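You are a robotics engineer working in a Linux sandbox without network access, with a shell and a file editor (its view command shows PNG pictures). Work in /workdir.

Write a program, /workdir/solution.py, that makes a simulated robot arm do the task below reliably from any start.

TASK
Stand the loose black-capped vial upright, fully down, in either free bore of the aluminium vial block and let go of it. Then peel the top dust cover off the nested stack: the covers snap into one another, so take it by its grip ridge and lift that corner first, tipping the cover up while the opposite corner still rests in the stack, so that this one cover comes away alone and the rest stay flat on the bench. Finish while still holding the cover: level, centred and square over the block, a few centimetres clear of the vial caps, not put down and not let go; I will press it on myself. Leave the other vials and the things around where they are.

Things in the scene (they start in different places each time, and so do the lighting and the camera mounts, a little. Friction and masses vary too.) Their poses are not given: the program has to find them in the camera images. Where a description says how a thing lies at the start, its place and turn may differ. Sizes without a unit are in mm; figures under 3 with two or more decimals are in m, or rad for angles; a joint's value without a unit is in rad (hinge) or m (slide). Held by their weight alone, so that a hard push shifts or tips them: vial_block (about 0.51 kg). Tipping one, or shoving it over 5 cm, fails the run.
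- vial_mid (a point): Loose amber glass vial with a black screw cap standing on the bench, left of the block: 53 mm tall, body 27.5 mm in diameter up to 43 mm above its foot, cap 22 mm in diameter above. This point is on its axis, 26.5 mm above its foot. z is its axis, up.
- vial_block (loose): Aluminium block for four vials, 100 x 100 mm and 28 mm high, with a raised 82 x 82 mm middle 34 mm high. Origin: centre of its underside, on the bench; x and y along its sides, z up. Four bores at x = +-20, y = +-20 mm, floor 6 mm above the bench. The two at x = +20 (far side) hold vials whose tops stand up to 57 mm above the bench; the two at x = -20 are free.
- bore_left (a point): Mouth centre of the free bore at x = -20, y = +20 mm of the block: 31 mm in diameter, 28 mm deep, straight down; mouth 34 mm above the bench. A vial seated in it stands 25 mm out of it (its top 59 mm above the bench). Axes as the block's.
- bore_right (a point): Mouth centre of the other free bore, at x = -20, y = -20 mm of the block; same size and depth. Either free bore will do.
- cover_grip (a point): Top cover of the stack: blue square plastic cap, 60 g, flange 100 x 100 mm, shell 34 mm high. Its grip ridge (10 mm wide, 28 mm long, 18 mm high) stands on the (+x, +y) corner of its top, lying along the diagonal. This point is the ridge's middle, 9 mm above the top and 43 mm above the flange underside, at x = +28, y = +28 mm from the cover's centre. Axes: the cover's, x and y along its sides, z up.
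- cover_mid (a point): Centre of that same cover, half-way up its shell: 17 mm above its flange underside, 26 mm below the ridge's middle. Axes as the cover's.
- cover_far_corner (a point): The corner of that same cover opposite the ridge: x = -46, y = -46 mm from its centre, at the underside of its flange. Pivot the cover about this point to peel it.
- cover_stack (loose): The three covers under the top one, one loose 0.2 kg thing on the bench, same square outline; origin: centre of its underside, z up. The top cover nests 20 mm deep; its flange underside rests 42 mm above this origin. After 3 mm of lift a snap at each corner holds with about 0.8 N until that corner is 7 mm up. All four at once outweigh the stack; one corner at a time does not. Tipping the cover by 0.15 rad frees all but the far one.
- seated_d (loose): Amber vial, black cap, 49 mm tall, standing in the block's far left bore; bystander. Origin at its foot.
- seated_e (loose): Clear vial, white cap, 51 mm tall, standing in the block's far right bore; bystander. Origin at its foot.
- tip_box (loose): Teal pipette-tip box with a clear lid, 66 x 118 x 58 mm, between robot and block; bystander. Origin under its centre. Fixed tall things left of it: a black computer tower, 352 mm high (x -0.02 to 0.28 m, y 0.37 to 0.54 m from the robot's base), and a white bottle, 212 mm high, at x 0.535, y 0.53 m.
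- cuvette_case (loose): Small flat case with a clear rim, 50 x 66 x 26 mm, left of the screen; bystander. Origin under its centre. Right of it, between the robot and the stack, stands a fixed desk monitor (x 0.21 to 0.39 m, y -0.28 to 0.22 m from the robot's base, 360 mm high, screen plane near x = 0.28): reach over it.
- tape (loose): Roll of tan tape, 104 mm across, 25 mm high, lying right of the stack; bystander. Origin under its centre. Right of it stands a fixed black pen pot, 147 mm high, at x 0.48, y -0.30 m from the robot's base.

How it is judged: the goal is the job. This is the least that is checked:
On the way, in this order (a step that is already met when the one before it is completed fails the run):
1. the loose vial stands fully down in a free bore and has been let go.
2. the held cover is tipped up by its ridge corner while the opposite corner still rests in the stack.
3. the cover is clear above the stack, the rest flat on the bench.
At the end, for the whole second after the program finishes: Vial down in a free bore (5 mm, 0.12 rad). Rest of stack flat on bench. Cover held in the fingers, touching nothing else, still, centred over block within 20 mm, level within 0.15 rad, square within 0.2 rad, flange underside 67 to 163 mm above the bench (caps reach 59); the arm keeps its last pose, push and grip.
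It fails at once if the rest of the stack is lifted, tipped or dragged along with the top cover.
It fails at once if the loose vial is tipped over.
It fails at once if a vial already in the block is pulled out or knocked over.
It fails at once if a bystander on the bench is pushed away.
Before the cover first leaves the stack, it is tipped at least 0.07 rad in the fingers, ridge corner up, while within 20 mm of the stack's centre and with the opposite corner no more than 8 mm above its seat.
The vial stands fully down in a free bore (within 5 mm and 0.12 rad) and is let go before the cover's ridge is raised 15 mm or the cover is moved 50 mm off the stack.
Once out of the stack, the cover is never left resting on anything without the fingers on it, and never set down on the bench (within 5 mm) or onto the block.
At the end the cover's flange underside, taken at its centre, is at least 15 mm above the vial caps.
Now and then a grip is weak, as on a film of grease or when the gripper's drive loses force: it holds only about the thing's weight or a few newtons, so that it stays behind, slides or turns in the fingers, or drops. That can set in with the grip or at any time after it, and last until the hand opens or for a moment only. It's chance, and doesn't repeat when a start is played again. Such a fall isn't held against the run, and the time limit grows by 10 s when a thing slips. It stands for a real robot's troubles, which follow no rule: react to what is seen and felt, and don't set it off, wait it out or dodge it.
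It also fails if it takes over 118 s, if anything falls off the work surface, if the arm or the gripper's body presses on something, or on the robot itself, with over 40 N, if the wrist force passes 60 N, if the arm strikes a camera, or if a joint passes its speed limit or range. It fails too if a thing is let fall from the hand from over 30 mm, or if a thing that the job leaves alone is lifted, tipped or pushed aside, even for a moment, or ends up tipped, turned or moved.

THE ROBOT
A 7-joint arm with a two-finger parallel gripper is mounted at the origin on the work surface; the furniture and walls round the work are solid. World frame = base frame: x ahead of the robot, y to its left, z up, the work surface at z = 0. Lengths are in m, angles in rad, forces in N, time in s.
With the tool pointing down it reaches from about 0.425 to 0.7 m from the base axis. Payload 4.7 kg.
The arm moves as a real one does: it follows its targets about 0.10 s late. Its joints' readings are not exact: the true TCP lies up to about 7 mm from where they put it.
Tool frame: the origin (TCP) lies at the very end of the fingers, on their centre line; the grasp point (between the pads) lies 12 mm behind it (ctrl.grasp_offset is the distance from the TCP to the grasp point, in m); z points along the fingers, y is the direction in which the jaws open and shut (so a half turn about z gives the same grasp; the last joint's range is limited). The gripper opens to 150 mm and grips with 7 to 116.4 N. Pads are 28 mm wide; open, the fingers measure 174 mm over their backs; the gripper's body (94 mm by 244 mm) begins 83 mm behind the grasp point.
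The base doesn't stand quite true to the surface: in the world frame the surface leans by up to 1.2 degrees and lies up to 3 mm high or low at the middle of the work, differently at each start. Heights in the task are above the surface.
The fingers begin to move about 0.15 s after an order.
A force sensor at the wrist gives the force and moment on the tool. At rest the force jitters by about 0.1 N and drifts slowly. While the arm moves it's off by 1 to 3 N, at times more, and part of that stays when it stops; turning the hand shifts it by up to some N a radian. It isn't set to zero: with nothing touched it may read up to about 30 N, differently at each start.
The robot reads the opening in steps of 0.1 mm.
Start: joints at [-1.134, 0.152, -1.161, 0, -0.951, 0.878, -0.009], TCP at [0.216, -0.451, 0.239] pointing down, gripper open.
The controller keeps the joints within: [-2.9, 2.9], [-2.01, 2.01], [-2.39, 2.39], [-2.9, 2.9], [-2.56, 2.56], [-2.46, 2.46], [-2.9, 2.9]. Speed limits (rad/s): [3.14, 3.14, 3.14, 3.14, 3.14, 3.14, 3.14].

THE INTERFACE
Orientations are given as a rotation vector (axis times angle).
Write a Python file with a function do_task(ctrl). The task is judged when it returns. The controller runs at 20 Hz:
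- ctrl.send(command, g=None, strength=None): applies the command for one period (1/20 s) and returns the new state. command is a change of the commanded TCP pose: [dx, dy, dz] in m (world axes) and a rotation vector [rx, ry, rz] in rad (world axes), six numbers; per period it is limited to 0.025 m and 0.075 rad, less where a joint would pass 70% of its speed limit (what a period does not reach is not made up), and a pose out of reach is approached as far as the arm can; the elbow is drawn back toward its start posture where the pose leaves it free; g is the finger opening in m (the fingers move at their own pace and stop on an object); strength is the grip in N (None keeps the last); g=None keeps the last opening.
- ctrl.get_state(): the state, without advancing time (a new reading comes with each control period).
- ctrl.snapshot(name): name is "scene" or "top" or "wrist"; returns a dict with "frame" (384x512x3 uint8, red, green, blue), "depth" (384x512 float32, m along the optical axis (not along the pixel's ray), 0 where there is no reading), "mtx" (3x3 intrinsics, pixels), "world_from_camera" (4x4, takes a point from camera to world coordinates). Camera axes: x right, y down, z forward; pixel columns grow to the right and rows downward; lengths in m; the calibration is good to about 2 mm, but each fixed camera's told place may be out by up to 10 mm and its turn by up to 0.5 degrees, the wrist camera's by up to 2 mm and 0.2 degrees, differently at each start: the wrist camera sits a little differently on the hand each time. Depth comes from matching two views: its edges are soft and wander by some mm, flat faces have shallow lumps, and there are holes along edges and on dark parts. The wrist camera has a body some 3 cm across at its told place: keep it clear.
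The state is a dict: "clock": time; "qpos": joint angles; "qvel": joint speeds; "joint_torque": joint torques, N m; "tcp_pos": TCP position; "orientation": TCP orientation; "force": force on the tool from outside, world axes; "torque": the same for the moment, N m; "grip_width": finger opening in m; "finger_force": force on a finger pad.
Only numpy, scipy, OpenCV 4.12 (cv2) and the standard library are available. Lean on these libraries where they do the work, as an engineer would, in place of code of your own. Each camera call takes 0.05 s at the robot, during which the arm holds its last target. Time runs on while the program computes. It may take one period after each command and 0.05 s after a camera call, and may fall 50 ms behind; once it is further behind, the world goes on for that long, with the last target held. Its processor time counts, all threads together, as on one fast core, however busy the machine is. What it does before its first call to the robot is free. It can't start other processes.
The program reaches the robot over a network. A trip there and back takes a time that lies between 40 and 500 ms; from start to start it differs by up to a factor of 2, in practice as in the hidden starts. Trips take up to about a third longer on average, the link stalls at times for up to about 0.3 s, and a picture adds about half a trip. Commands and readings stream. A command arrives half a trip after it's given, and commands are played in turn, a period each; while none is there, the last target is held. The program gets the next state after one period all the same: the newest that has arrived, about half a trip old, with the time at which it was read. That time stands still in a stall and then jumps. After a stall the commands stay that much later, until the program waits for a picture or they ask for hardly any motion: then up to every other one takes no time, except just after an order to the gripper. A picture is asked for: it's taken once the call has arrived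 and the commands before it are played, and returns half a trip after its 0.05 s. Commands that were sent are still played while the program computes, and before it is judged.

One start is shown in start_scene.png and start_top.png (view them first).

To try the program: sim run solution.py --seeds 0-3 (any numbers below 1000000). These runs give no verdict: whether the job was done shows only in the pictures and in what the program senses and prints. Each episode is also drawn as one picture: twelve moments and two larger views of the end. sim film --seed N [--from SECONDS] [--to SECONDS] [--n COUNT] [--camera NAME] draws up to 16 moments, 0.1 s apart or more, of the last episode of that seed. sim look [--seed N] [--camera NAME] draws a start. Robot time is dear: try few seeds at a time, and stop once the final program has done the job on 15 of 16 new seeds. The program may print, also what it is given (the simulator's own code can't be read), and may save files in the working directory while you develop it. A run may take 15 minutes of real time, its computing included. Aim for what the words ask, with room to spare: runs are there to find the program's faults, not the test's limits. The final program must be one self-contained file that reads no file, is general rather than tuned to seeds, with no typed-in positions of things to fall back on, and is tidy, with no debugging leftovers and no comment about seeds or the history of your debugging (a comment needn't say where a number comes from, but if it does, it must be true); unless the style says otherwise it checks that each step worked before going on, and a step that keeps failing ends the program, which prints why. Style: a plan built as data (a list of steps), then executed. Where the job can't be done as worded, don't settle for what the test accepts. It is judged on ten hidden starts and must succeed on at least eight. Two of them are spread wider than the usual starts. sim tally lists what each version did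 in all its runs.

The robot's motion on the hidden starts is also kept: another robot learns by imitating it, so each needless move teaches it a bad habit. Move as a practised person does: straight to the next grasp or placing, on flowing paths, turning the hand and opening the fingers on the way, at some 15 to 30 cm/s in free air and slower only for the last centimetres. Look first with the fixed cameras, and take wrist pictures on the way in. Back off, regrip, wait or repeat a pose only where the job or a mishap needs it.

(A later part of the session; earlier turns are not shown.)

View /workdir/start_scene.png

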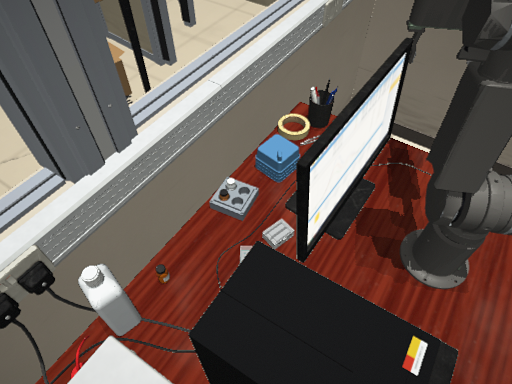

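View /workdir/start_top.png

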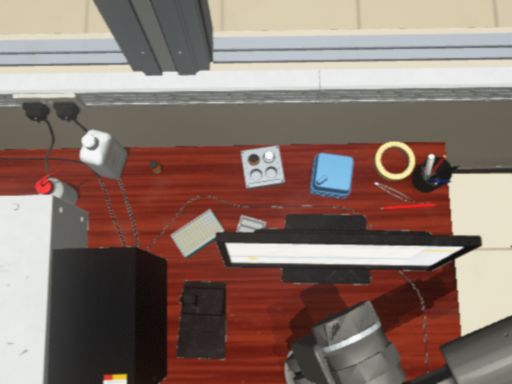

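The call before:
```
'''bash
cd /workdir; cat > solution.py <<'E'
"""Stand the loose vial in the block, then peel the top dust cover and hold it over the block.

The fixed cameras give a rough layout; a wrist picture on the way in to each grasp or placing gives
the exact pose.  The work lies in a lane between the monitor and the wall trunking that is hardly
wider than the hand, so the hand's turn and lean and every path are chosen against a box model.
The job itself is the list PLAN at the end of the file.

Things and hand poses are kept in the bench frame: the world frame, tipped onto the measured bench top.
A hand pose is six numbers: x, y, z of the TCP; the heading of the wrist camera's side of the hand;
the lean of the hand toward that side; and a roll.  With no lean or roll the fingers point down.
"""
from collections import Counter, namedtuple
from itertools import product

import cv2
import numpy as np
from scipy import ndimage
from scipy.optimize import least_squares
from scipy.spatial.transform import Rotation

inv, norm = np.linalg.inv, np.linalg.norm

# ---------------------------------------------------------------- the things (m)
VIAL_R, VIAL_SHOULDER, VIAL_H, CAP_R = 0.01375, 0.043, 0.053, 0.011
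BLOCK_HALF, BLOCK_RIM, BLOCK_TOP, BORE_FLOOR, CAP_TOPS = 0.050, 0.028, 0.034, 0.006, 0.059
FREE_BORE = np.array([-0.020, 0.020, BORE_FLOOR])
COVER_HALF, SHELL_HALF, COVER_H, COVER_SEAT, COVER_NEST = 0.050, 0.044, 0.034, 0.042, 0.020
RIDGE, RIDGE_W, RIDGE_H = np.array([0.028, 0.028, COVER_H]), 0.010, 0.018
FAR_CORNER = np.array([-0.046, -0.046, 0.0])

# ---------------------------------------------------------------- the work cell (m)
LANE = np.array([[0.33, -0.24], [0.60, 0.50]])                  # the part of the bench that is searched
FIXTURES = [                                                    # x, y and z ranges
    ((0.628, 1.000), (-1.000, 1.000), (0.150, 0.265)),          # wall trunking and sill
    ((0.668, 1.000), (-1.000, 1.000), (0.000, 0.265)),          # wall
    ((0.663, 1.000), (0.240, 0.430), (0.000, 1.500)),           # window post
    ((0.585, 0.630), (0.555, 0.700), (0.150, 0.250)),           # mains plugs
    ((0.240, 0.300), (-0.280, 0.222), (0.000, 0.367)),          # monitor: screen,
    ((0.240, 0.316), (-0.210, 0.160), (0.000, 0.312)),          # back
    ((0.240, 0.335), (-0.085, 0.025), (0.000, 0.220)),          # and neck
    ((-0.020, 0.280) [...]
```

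```text
0 survey 0.27 [0.542 0.33 ] [0.52  0.169] [ 0.518 -0.084] 126 1
    vial 0.48s [ 0.542  0.33   0.033 -0.3   -0.15 ] room 0.023 view [-0.079 -0.086  0.05 ] path 3 3.9s room 0.021 arm [0.074 0.949]
    bore 0.08s [ 0.505  0.193  0.039 -0.218 -0.15 ] room 0.059 view [-0.026  0.067  0.06 ] path 1 1.1s room 0.031 arm [0.092 0.809]
    ridge 0.13s [ 0.496 -0.052  0.082 -0.947 -0.2  ] room 0.040 view [0.013 0.059 0.05 ] path 3 1.8s room 0.028 arm [0.129 1.12 ]
    hold(peel 0.024 0.155) 0.00s [ 0.499  0.202  0.141 -1.003 -0.2  ] room 0.034 view [0. 0. 0.] path 1 1.7s room 0.025 arm [0.129 1.542]
1 survey 0.15 [0.484 0.358] [0.508 0.189] [ 0.489 -0.002] 134 1
    vial 0.14s [ 0.484  0.358  0.031  0.45  -0.   ] room 0.039 view [-0.059 -0.062  0.05 ] path 3 4.2s room 0.034 arm [0.08  0.178]
    bore 0.08s [0.484 0.205 0.037 0.194 0.   ] room 0.046 view [-0.041  0.053  0.06 ] path 3 1.2s room 0.037 arm [0.111 0.325]
    ridge 0.17s [ 0.461  0.027  0.08  -0.81  -0.05 ] room 0.025 view [0.012 0.053 0.05 ] path 1 1.8s room 0.039 arm [0.131 1.006]
    hold(peel 0.046 0.153) 0.00s [ 0.475  0.211  0.139 -0.592 -0.05 ] room 0.071 view [0. 0. 0.] path 1 1.5s room 0.032 arm [0.158 1.038]
2 survey 0.16 [0.548 0.392] [0.515 0.11 ] [ 0.516 -0.068] 144 1
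    vial 0.17s [ 0.548  0.392  0.035  0.6   -0.35 ] room 0.023 view [-0.057 -0.076  0.05 ] path 3 4.2s room 0.023 arm [0.072 0.055]
    bore 0.07s [ 0.499  0.134  0.041 -0.178 -0.35 ] room 0.035 view [-0.04   0.114  0.06 ] path 1 1.6s room 0.023 arm [0.039 0.968]
    ridge 0.17s [ 0.484 -0.045  0.08  -0.623 -0.05 ] room 0.064 view [0.002 0.054 0.05 ] path 3 1.5s room 0.030 arm [0.141 0.66 ]
    hold(peel 0.035 0.151) 0.00s [ 0.492  0.143  0.139 -0.963 -0.05 ] room 0.034 view [0. 0. 0.] path 3 1.5s room 0.032 arm [0.164 1.277]
3 survey 0.15 [0.461 0.362] [0.509 0.166] [ 0.497 -0.052] 41 1
    vial 0.17s [ 0.461  0.362  0.031  0.15  -0.   ] room 0.027 view [-0.075 -0.042  0.05 ] path 3 4.1s room 0.022 arm [0.101 0.533]
    bore 0.08s [0.488 0.185 0.037 0.036 0.   ] room 0.045 view [-0.032  0.059  0.06 ] path 1 1.2s room 0.029 arm [0.112 0.446]
    ridge 0.23s [ 0.528 -0.025  0.083 -2.419  0.35 ] room 0.037 view [-0.045  0.081  0.05 ] path 1 2.9s room 0.024 arm [0.064 2.234]
    hold(peel 0.023 -0.005) 0.01s [ 0.537  0.196  0.142 -2.32   0.35 ] room 0.019 view [0. 0. 0.] path 1 1.6s room 0.019 arm [0.157 2.46 ]
4 survey 0.15 [0.463 0.463] [0.497 0.186] [ 0.498 -0.054] 213 1
    vial 0.14s [ 0.463  0.463  0.035  0.9   -0.35 ] room 0.023 view [-0.009 -0.108  0.05 ] path 3 4.5s room 0.022 arm [0.072 0.375]
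    bore 0.08s [ 0.481  0.21   0.041 -0.193 -0.35 ] room 0.022 view [-0.039  0.115  0.06 ] path 1 1.8s room 0.027 arm [0.024 1.135]
    ridge 0.17s [ 0.465 -0.075  0.08   0.574 -0.05 ] room 0.044 view [-0.041  0.027  0.09 ] path 3 2.1s room 0.018 arm [0.11  0.783]
    hold(peel 0.041 0.151) 0.01s [ 0.464  0.164  0.139  0.592 -0.05 ] room 0.075 view [0. 0. 0.] path 3 1.6s room 0.032 arm [0.163 0.274]
5 survey 0.15 [0.521 0.43 ] [0.5   0.162] [0.497 0.001] 145 0
    vial 0.14s [ 0.521  0.43   0.034  0.75  -0.2  ] room 0.022 view [-0.048 -0.066  0.05 ] path 3 4.5s room 0.023 arm [0.093 0.125]
    bore 0.07s [ 0.483  0.184  0.04  -0.105 -0.2  ] room 0.054 view [-0.033  0.064  0.06 ] path 1 1.7s room 0.024 arm [0.076 0.739]
    ridge 0.20s [ 0.465  0.024  0.08  -0.616 -0.05 ] room 0.041 view [0.002 0.054 0.05 ] path 1 1.5s room 0.039 arm [0.132 0.807]
    hold(peel 0.055 0.153) 0.01s [ 0.476  0.193  0.139 -0.891 -0.05 ] room 0.053 view [0. 0. 0.] path 3 1.4s room 0.032 arm [0.162 1.308]
6 survey 0.17 [0.548 0.325] [0.512 0.171] [ 0.5   -0.083] -49 1
    vial 0.26s [ 0.548  0.325  0.034 -0.    -0.2  ] room 0.025 view [-0.08  -0.045  0.05 ] path 3 4.0s room 0.034 arm [0.089 0.652]
    bore 0.08s [ 0.493  0.192  0.04  -0.049 -0.2  ] room 0.057 view [-0.047  0.062  0.06 ] path 1 1.2s room 0.034 arm [0.079 0.688]
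    ridge 0.27s [ 0.527 -0.114  0.085  2.284  0.45 ] room 0.032 view [-0.028 -0.037  0.05 ] path 3 3.2s room 0.026 arm [0.075 2.217]
    hold(peel 0.021 0.036) 0.01s [0.54  0.141 0.144 2.307 0.45 ] room 0.021 view [0. 0. 0.] path 3 1.7s room 0.021 arm [0.125 1.662]
7 survey 0.23 [0.487 0.403] [0.515 0.205] [ 0.506 -0.086] 223 1
    vial 0.16s [ 0.487  0.403  0.031  0.6   -0.   ] room 0.029 view [-0.049 -0.07   0.05 ] path 3 4.2s room 0.034 arm [0.073 0.084]
    bore 0.10s [ 0.497  0.227  0.037 -0.117  0.   ] room 0.037 view [-0.023  0.063  0.06 ] path 1 1.5s room 0.025 arm [0.104 0.656]
    ridge 0.16s [ 0.477 -0.112  0.08   0.743 -0.05 ] room 0.044 view [-0.045  0.02   0.09 ] path 3 2.2s room 0.018 arm [0.114 1.029]
    hold(peel 0.036 0.150) 0.01s [ 0.484  0.18   0.139  0.669 -0.05 ] room 0.062 view [0. 0. 0.] path 1 1.8s room 0.032 arm [0.173 0.336]
8 survey 0.16 [0.443 0.409] [0.486 0.095] [ 0.511 -0.035] 54 0
    vial 0.20s [ 0.443  0.409  0.031  0.15  -0.   ] room 0.028 view [-0.058 -0.085  0.05 ] path 3 4.2s room 0.025 arm [0.104 0.588]
    bore 0.08s [0.464 0.113 0.037 0.127 0.   ] room 0.067 view [-0.037  0.056  0.06 ] path 3 1.6s room 0.032 arm [0.111 0.238]
    ridge 0.26s [ 0.535 -0.001  0.085 -2.204  0.5  ] room 0.019 view [-0.036  0.027  0.13 ] path 3 2.8s room 0.024 arm [0.044 1.815]
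    hold(peel 0.023 -0.003) 0.01s [ 0.511  0.128  0.144 -2.229  0.5  ] room 0.034 view [0. 0. 0.] path 3 1.2s room 0.029 arm [0.065 2.005]
9 survey 0.24 [0.503 0.453] [0.522 0.165] [ 0.529 -0.035] 50 1
    vial 0.20s [ 0.503  0.453  0.036  1.2   -0.4  ] room 0.019 view [-0.036 -0.093  0.05 ] path 3 4.7s room 0.024 arm [0.081 0.858]
    bore 0.10s [ 0.5    0.183  0.042  0.118 -0.4  ] room 0.020 view [-0.074  0.112  0.08 ] path 1 1.8s room 0.019 arm [0.022 0.766]
    ridge 0.42s [ 0.556 -0.003  0.086 -2.277  0.55 ] room 0.008 view [-0.041  0.022  0.13 ] path 3 3.0s room 0.029 arm [0.037 1.831]
    hold(peel 0.013 -0.007) 0.01s [ 0.548  0.198  0.145 -2.238  0.55 ] room 0.012 view [0. 0. 0.] path 1 1.5s room 0.012 arm [0.097 2.121]
10 survey 0.23 [0.47  0.408] [0.508 0.154] [ 0.504 -0.069] -28 1
    vial 0.19s [ 0.47   0.408  0.031  0.45  -0.   ] room 0.030 view [-0.059 -0.062  0.05 ] path 3 4.3s room 0.025 arm [0.088 0.256]
    bore 0.08s [ 0.491  0.177  0.037 -0.16   0.   ] room 0.043 view [-0.02   0.064  0.06 ] path 3 1.5s room 0.028 arm [0.112 0.624]
    ridge 0.28s [ 0.541 -0.089  0.084  2.646  0.4  ] room 0.051 view [-0.013 -0.044  0.05 ] path 3 3.4s room 0.028 arm [0.092 2.752]
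    hold(peel 0.026 0.032) 0.01s [0.532 0.121 0.143 2.197 0.4  ] room 0.016 view [0. 0. 0.] path 1 1.6s room 0.016 arm [0.133 1.631]
11 survey 0.19 [0.511 0.293] [0.494 0.121] [ 0.495 -0.061] 143 0
    vial 0.16s [ 0.511  0.293  0.031 -0.15  -0.   ] room 0.024 view [-0.055 -0.098  0.05 ] path 3 3.7s room 0.030 arm [0.073 0.662]
    bore 0.10s [ 0.478  0.145  0.037 -0.205  0.   ] room 0.057 view [-0.017  0.065  0.06 ] path 1 1.1s room 0.025 arm [0.113 0.622]
    ridge 0.21s [ 0.463 -0.037  0.08  -0.644 -0.05 ] room 0.040 view [0.003 0.054 0.05 ] path 1 1.5s room 0.039 arm [0.127 0.701]
    hold(peel 0.055 0.153) 0.00s [ 0.472  0.154  0.139 -0.991 -0.05 ] room 0.045 view [0. 0. 0.] path 1 1.5s room 0.032 arm [0.172 1.339]
12 survey 0.16 [0.438 0.458] [0.5   0.198] [ 0.499 -0.058] 129 0
    vial 0.15s [ 0.438  0.458  0.034  0.45  -0.25 ] room 0.024 view [ 0.001 -0.116  0.05 ] path 3 4.3s room 0.024 arm [0.049 0.461]
    bore 0.08s [ 0.484  0.221  0.04  -0.152 -0.25 ] room 0.048 view [-0.04   0.067  0.06 ] path 3 1.5s room 0.025 arm [0.06  0.918]
    ridge 0.16s [ 0.474 -0.027  0.08  -0.893 -0.05 ] room 0.033 view [0.016 0.052 0.05 ] path 3 1.9s room 0.039 arm [0.14  0.971]
    hold(peel 0.033 0.152) 0.01s [ 0.477  0.23   0.139 -0.937 -0.05 ] room 0.051 view [0. 0. 0.] path 1 1.7s room 0.032 arm [0.142 1.417]
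13 survey 0.32 [0.483 0.428] [0.522 0.18 ] [0.505 0.003] 27 1
    vial 0.24s [ 0.483  0.428  0.034  0.3   -0.25 ] room 0.023 view [-0.068 -0.084  0.05 ] path 3 4.3s room 0.025 arm [0.073 0.542]
    bore 0.10s [ 0.505  0.202  0.04  -0.106 -0.25 ] room 0.050 view [-0.043  0.065  0.06 ] path 1 1.4s room 0.023 arm [0.071 0.803]
    ridge 0.27s [ 0.542  0.021  0.083 -2.665  0.35 ] room 0.048 view [-0.024  0.089  0.05 ] path 3 3.0s room 0.034 arm [0.082 2.726]
    hold(peel 0.027 -0.001) 0.01s [ 0.554  0.206  0.142 -2.462  0.35 ] room 0.015 view [0. 0. 0.] path 3 1.5s room 0.015 arm [0.16  2.666]
14 survey 0.32 [0.537 0.341] [0.505 0.14 ] [ 0.505 -0.008] 136 1
    vial 0.28s [ 0.537  0.341  0.032 -0.45  -0.1  ] room 0.022 view [-0.091 -0.073  0.05 ] path 3 3.9s room 0.033 arm [0.06  1.083]
    bore 0.08s [ 0.482  0.157  0.038  0.163 -0.1  ] room 0.067 view [-0.049  0.053  0.06 ] path 1 1.5s room 0.027 arm [0.096 0.31 ]
    ridge 0.17s [ 0.477  0.02   0.08  -0.777 -0.05 ] room 0.042 view [0.01  0.053 0.05 ] path 3 1.7s room 0.039 arm [0.14  0.954]
    hold(peel 0.034 0.152) 0.00s [ 0.473  0.163  0.139 -0.622 -0.05 ] room 0.066 view [0. 0. 0.] path 1 1.3s room 0.032 arm [0.169 0.982]
15 survey 0.16 [0.413 0.415] [0.513 0.205] [0.51  0.034] -35 1
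    vial 0.17s [ 0.413  0.415  0.031 -0.15  -0.   ] room 0.027 view [-0.084 -0.018  0.05 ] path 3 4.5s room 0.015 arm [0.065 1.019]
    bore 0.08s [ 0.498  0.229  0.037 -0.2    0.   ] room 0.037 view [-0.017  0.065  0.06 ] path 3 1.4s room 0.024 arm [0.097 0.74 ]
    ridge 0.27s [0.543 0.01  0.085 2.523 0.45 ] room 0.039 view [-0.018 -0.042  0.05 ] path 3 3.2s room 0.028 arm [0.069 2.232]
    hold(peel 0.028 0.031) 0.01s [0.536 0.171 0.144 2.156 0.45 ] room 0.010 view [0. 0. 0.] path 3 1.4s room 0.010 arm [0.117 1.486]
16 survey 0.15 [0.535 0.365] [0.498 0.159] [ 0.499 -0.055] 25 0
    vial 0.12s [ 0.535  0.365  0.034  0.45  -0.2  ] room 0.029 view [-0.068 -0.066  0.05 ] path 3 4.2s room 0.030 arm [0.095 0.173]
    bore 0.07s [ 0.479  0.18   0.04  -0.072 -0.2  ] room 0.054 view [-0.046  0.063  0.06 ] path 1 1.5s room 0.029 arm [0.073 0.711]
    ridge 0.26s [ 0.536 -0.038  0.081 -2.698  0.15 ] room 0.039 view [-0.021  0.09   0.05 ] path 3 3.0s room 0.033 arm [0.137 2.733]
    hold(peel 0.051 0.068) 0.00s [ 0.528  0.185  0.14  -2.428  0.15 ] room 0.023 view [0. 0. 0.] path 3 1.6s room 0.023 arm [0.162 2.702]
17 survey 0.15 [0.382 0.45 ] [0.5   0.142] [0.487 0.012] -51 1
    FAIL there is no clear place to look from
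18 survey 0.15 [0.536 0.35 ] [0.515 0.171] [0.52  0.001] 223 1
    vial 0.14s [ 0.536  0.35   0.033 -0.15  -0.15 ] room 0.021 view [-0.073 -0.08   0.05 ] path 3 3.9s room 0.020 arm [0.08  0.819]
    bore 0.08s [ 0.498  0.194  0.039 -0.183 -0.15 ] room 0.065 view [-0.028  0.066  0.06 ] path 1 1.2s room 0.023 arm [0.09  0.781]
    ridge 0.16s [ 0.491 -0.026  0.08   0.752 -0.05 ] room 0.048 view [-0.053  0.012  0.05 ] path 1 2.0s room 0.020 arm [0.133 0.853]
    hold(peel 0.021 0.150) 0.00s [ 0.482  0.149  0.139  0.603 -0.05 ] room 0.069 view [0. 0. 0.] path 1 1.4s room 0.026 arm [0.177 0.328]
19 survey 0.23 [0.386 0.255] [0.515 0.22 ] [ 0.506 -0.07 ] 50 1
    vial 0.17s [ 0.386  0.255  0.031 -0.15  -0.   ] room 0.026 view [-0.021  0.064  0.09 ] path 3 4.0s room 0.016 arm [0.061 0.857]
    bore 0.07s [ 0.499  0.244  0.037 -0.191  0.   ] room 0.036 view [-0.079  0.015  0.06 ] path 1 0.8s room 0.026 arm [0.11  0.734]
    ridge 0.26s [ 0.533 -0.038  0.085 -2.277  0.45 ] room 0.025 view [-0.023  0.019  0.13 ] path 3 2.9s room 0.031 arm [0.045 1.864]
    hold(peel 0.022 -0.010) 0.01s [ 0.548  0.245  0.144 -2.507  0.45 ] room 0.033 view [0. 0. 0.] path 1 1.8s room 0.030 arm [0.123 2.767]
20 survey 0.14 [0.327 0.218] [0.5   0.168] [0.489 0.029] -53 1
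    vial 0.12s [0.327 0.218 0.032 0.75  0.1  ] room 0.007 view [ 0.074 -0.095  0.11 ] path 3 3.7s room 0.015 arm [0.028 0.422]
    bore 0.07s [0.48  0.188 0.038 0.013 0.1  ] room 0.033 view [-0.07   0.014  0.06 ] path 3 1.5s room 0.000 arm [0.115 0.396]
    ridge 0.22s [ 0.513 -0.003  0.082  2.209  0.25 ] room 0.027 view [-0.024 -0.043  0.05 ] path 1 2.8s room 0.024 arm [0.12  2.097]
    hold(peel 0.034 0.087) 0.00s [0.529 0.14  0.141 2.369 0.25 ] room 0.024 view [0. 0. 0.] path 1 1.2s room 0.024 arm [0.159 1.917]
21 survey 0.14 [0.53  0.372] [0.52  0.096] [ 0.519 -0.063] 138 1
    vial 0.13s [ 0.53   0.372  0.034  0.45  -0.2  ] room 0.022 view [-0.068 -0.066  0.05 ] path 3 4.2s room 0.025 arm [0.096 0.189]
    bore 0.07s [ 0.504  0.12   0.04  -0.184 -0.2  ] room 0.062 view [-0.038  0.068  0.06 ] path 3 1.6s room 0.023 arm [0.084 0.691]
    ridge 0.15s [ 0.49  -0.036  0.08  -0.729 -0.05 ] room 0.051 view [0.008 0.054 0.05 ] path 1 1.5s room 0.039 arm [0.141 0.786]
    hold(peel 0.024 0.150) 0.00s [ 0.498  0.129  0.139 -0.97  -0.05 ] room 0.028 view [0. 0. 0.] path 1 1.4s room 0.028 arm [0.164 1.254]
22 survey 0.15 [0.545 0.374] [0.506 0.127] [ 0.509 -0.021] 132 0
    vial 0.13s [ 0.545  0.374  0.035  0.45  -0.3  ] room 0.024 view [-0.068 -0.066  0.05 ] path 3 4.2s room 0.024 arm [0.075 0.204]
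    bore 0.07s [ 0.485  0.146  0.041  0.063 -0.3  ] room 0.040 view [-0.054  0.057  0.06 ] path 1 1.6s room 0.021 arm [0.043 0.538]
    ridge 0.16s [ 0.482  0.008  0.08  -0.832 -0.05 ] room 0.045 view [0.013 0.052 0.05 ] path 1 1.7s room 0.033 arm [0.14  0.982]
    hold(peel 0.027 0.151) 0.01s [ 0.476  0.153  0.139 -0.722 -0.05 ] room 0.063 view [0. 0. 0.] path 3 1.3s room 0.031 arm [0.172 1.063]
23 survey 0.15 [0.553 0.408] [0.508 0.113] [ 0.484 -0.051] 131 1
    vial 0.17s [ 0.553  0.408  0.035  0.75  -0.3  ] room 0.009 view [-0.056 -0.072  0.05 ] path 3 4.4s room 0.021 arm [0.089 0.23 ]
    bore 0.08s [ 0.492  0.137  0.041 -0.18  -0.3  ] room 0.041 view [-0.038  0.068  0.06 ] path 3 1.9s room 0.006 arm [0.051 0.833]
    ridge 0.18s [ 0.458 -0.021  0.079 -0.852  0.   ] room 0.023 view [0.014 0.052 0.05 ] path 3 1.6s room 0.034 arm [0.134 0.907]
    hold(peel 0.045 0.150) 0.01s [ 0.486  0.146  0.138 -0.965  0.   ] room 0.037 view [0. 0. 0.] path 3 1.4s room 0.032 arm [0.165 1.247]
24 survey 0.15 [0.438 0.464] [0.492 0.128] [ 0.51  -0.069] 138 0
    vial 0.14s [ 0.438  0.464  0.034  0.6   -0.2  ] room 0.023 view [ 0.001 -0.108  0.05 ] path 3 4.4s room 0.023 arm [0.07  0.255]
    bore 0.07s [ 0.472  0.148  0.04   0.003 -0.2  ] room 0.054 view [-0.05  0.06  0.06] path 3 1.8s room 0.028 arm [0.062 0.562]
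    ridge 0.16s [ 0.481 -0.042  0.08  -0.73  -0.05 ] room 0.052 view [0.008 0.054 0.05 ] path 3 1.7s room 0.039 arm [0.141 0.776]
    hold(peel 0.033 0.151) 0.01s [ 0.464  0.156  0.139 -0.783 -0.05 ] room 0.046 view [0. 0. 0.] path 1 1.5s room 0.032 arm [0.163 1.138]
25 survey 0.15 [0.325 0.215] [0.506 0.107] [ 0.495 -0.032] -55 0
    vial 0.16s [0.325 0.215 0.032 0.75  0.1  ] room 0.004 view [ 0.074 -0.095  0.11 ] path 3 3.7s room 0.012 arm [0.024 0.426]
    bore 0.07s [ 0.486  0.128  0.038 -0.045  0.1  ] room 0.026 view [-0.069  0.018  0.06 ] path 1 1.5s room 0.002 arm [0.118 0.335]
    ridge 0.30s [ 0.519 -0.066  0.083  2.184  0.35 ] room 0.026 view [-0.031 -0.034  0.05 ] path 3 2.9s room 0.024 arm [0.1   2.084]
    hold(peel 0.029 0.063) 0.00s [0.533 0.076 0.142 2.312 0.35 ] room 0.022 view [0. 0. 0.] path 3 1.2s room 0.022 arm [0.14  1.873]
26 survey 0.15 [0.457 0.344] [0.506 0.158] [ 0.504 -0.033] 128 1
    vial 0.14s [ 0.457  0.344  0.031  0.15  -0.   ] room 0.043 view [-0.024 -0.11   0.05 ] path 3 3.9s room 0.029 arm [0.102 0.487]
    bore 0.07s [0.484 0.176 0.037 0.09  0.   ] room 0.048 view [-0.035  0.057  0.06 ] path 1 1.2s room 0.036 arm [0.112 0.379]
    ridge 0.17s [ 0.48  -0.002  0.08  -0.906 -0.05 ] room 0.039 view [0.017 0.051 0.05 ] path 1 1.8s room 0.032 arm [0.14  1.035]
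    hold(peel 0.027 0.152) 0.00s [ 0.475  0.183  0.139 -0.695 -0.05 ] room 0.064 view [0. 0. 0.] path 1 1.5s room 0.031 arm [0.171 1.092]
27 survey 0.15 [0.49  0.411] [0.517 0.178] [0.522 0.001] 138 1
    vial 0.18s [ 0.49   0.411  0.031  0.6   -0.   ] room 0.026 view [-0.049 -0.07   0.05 ] path 3 4.3s room 0.033 arm [0.07 0.09]
    bore 0.08s [ 0.498  0.2    0.037 -0.074  0.   ] room 0.036 view [-0.025  0.062  0.06 ] path 3 1.5s room 0.024 arm [0.112 0.571]
    ridge 0.16s [ 0.492  0.027  0.08  -0.725 -0.05 ] room 0.049 view [0.007 0.054 0.05 ] path 3 1.5s room 0.039 arm [0.141 0.911]
    hold(peel 0.022 0.151) 0.01s [ 0.491  0.208  0.139 -0.859 -0.05 ] room 0.041 view [0. 0. 0.] path 3 1.5s room 0.027 arm [0.141 1.29 ]
```

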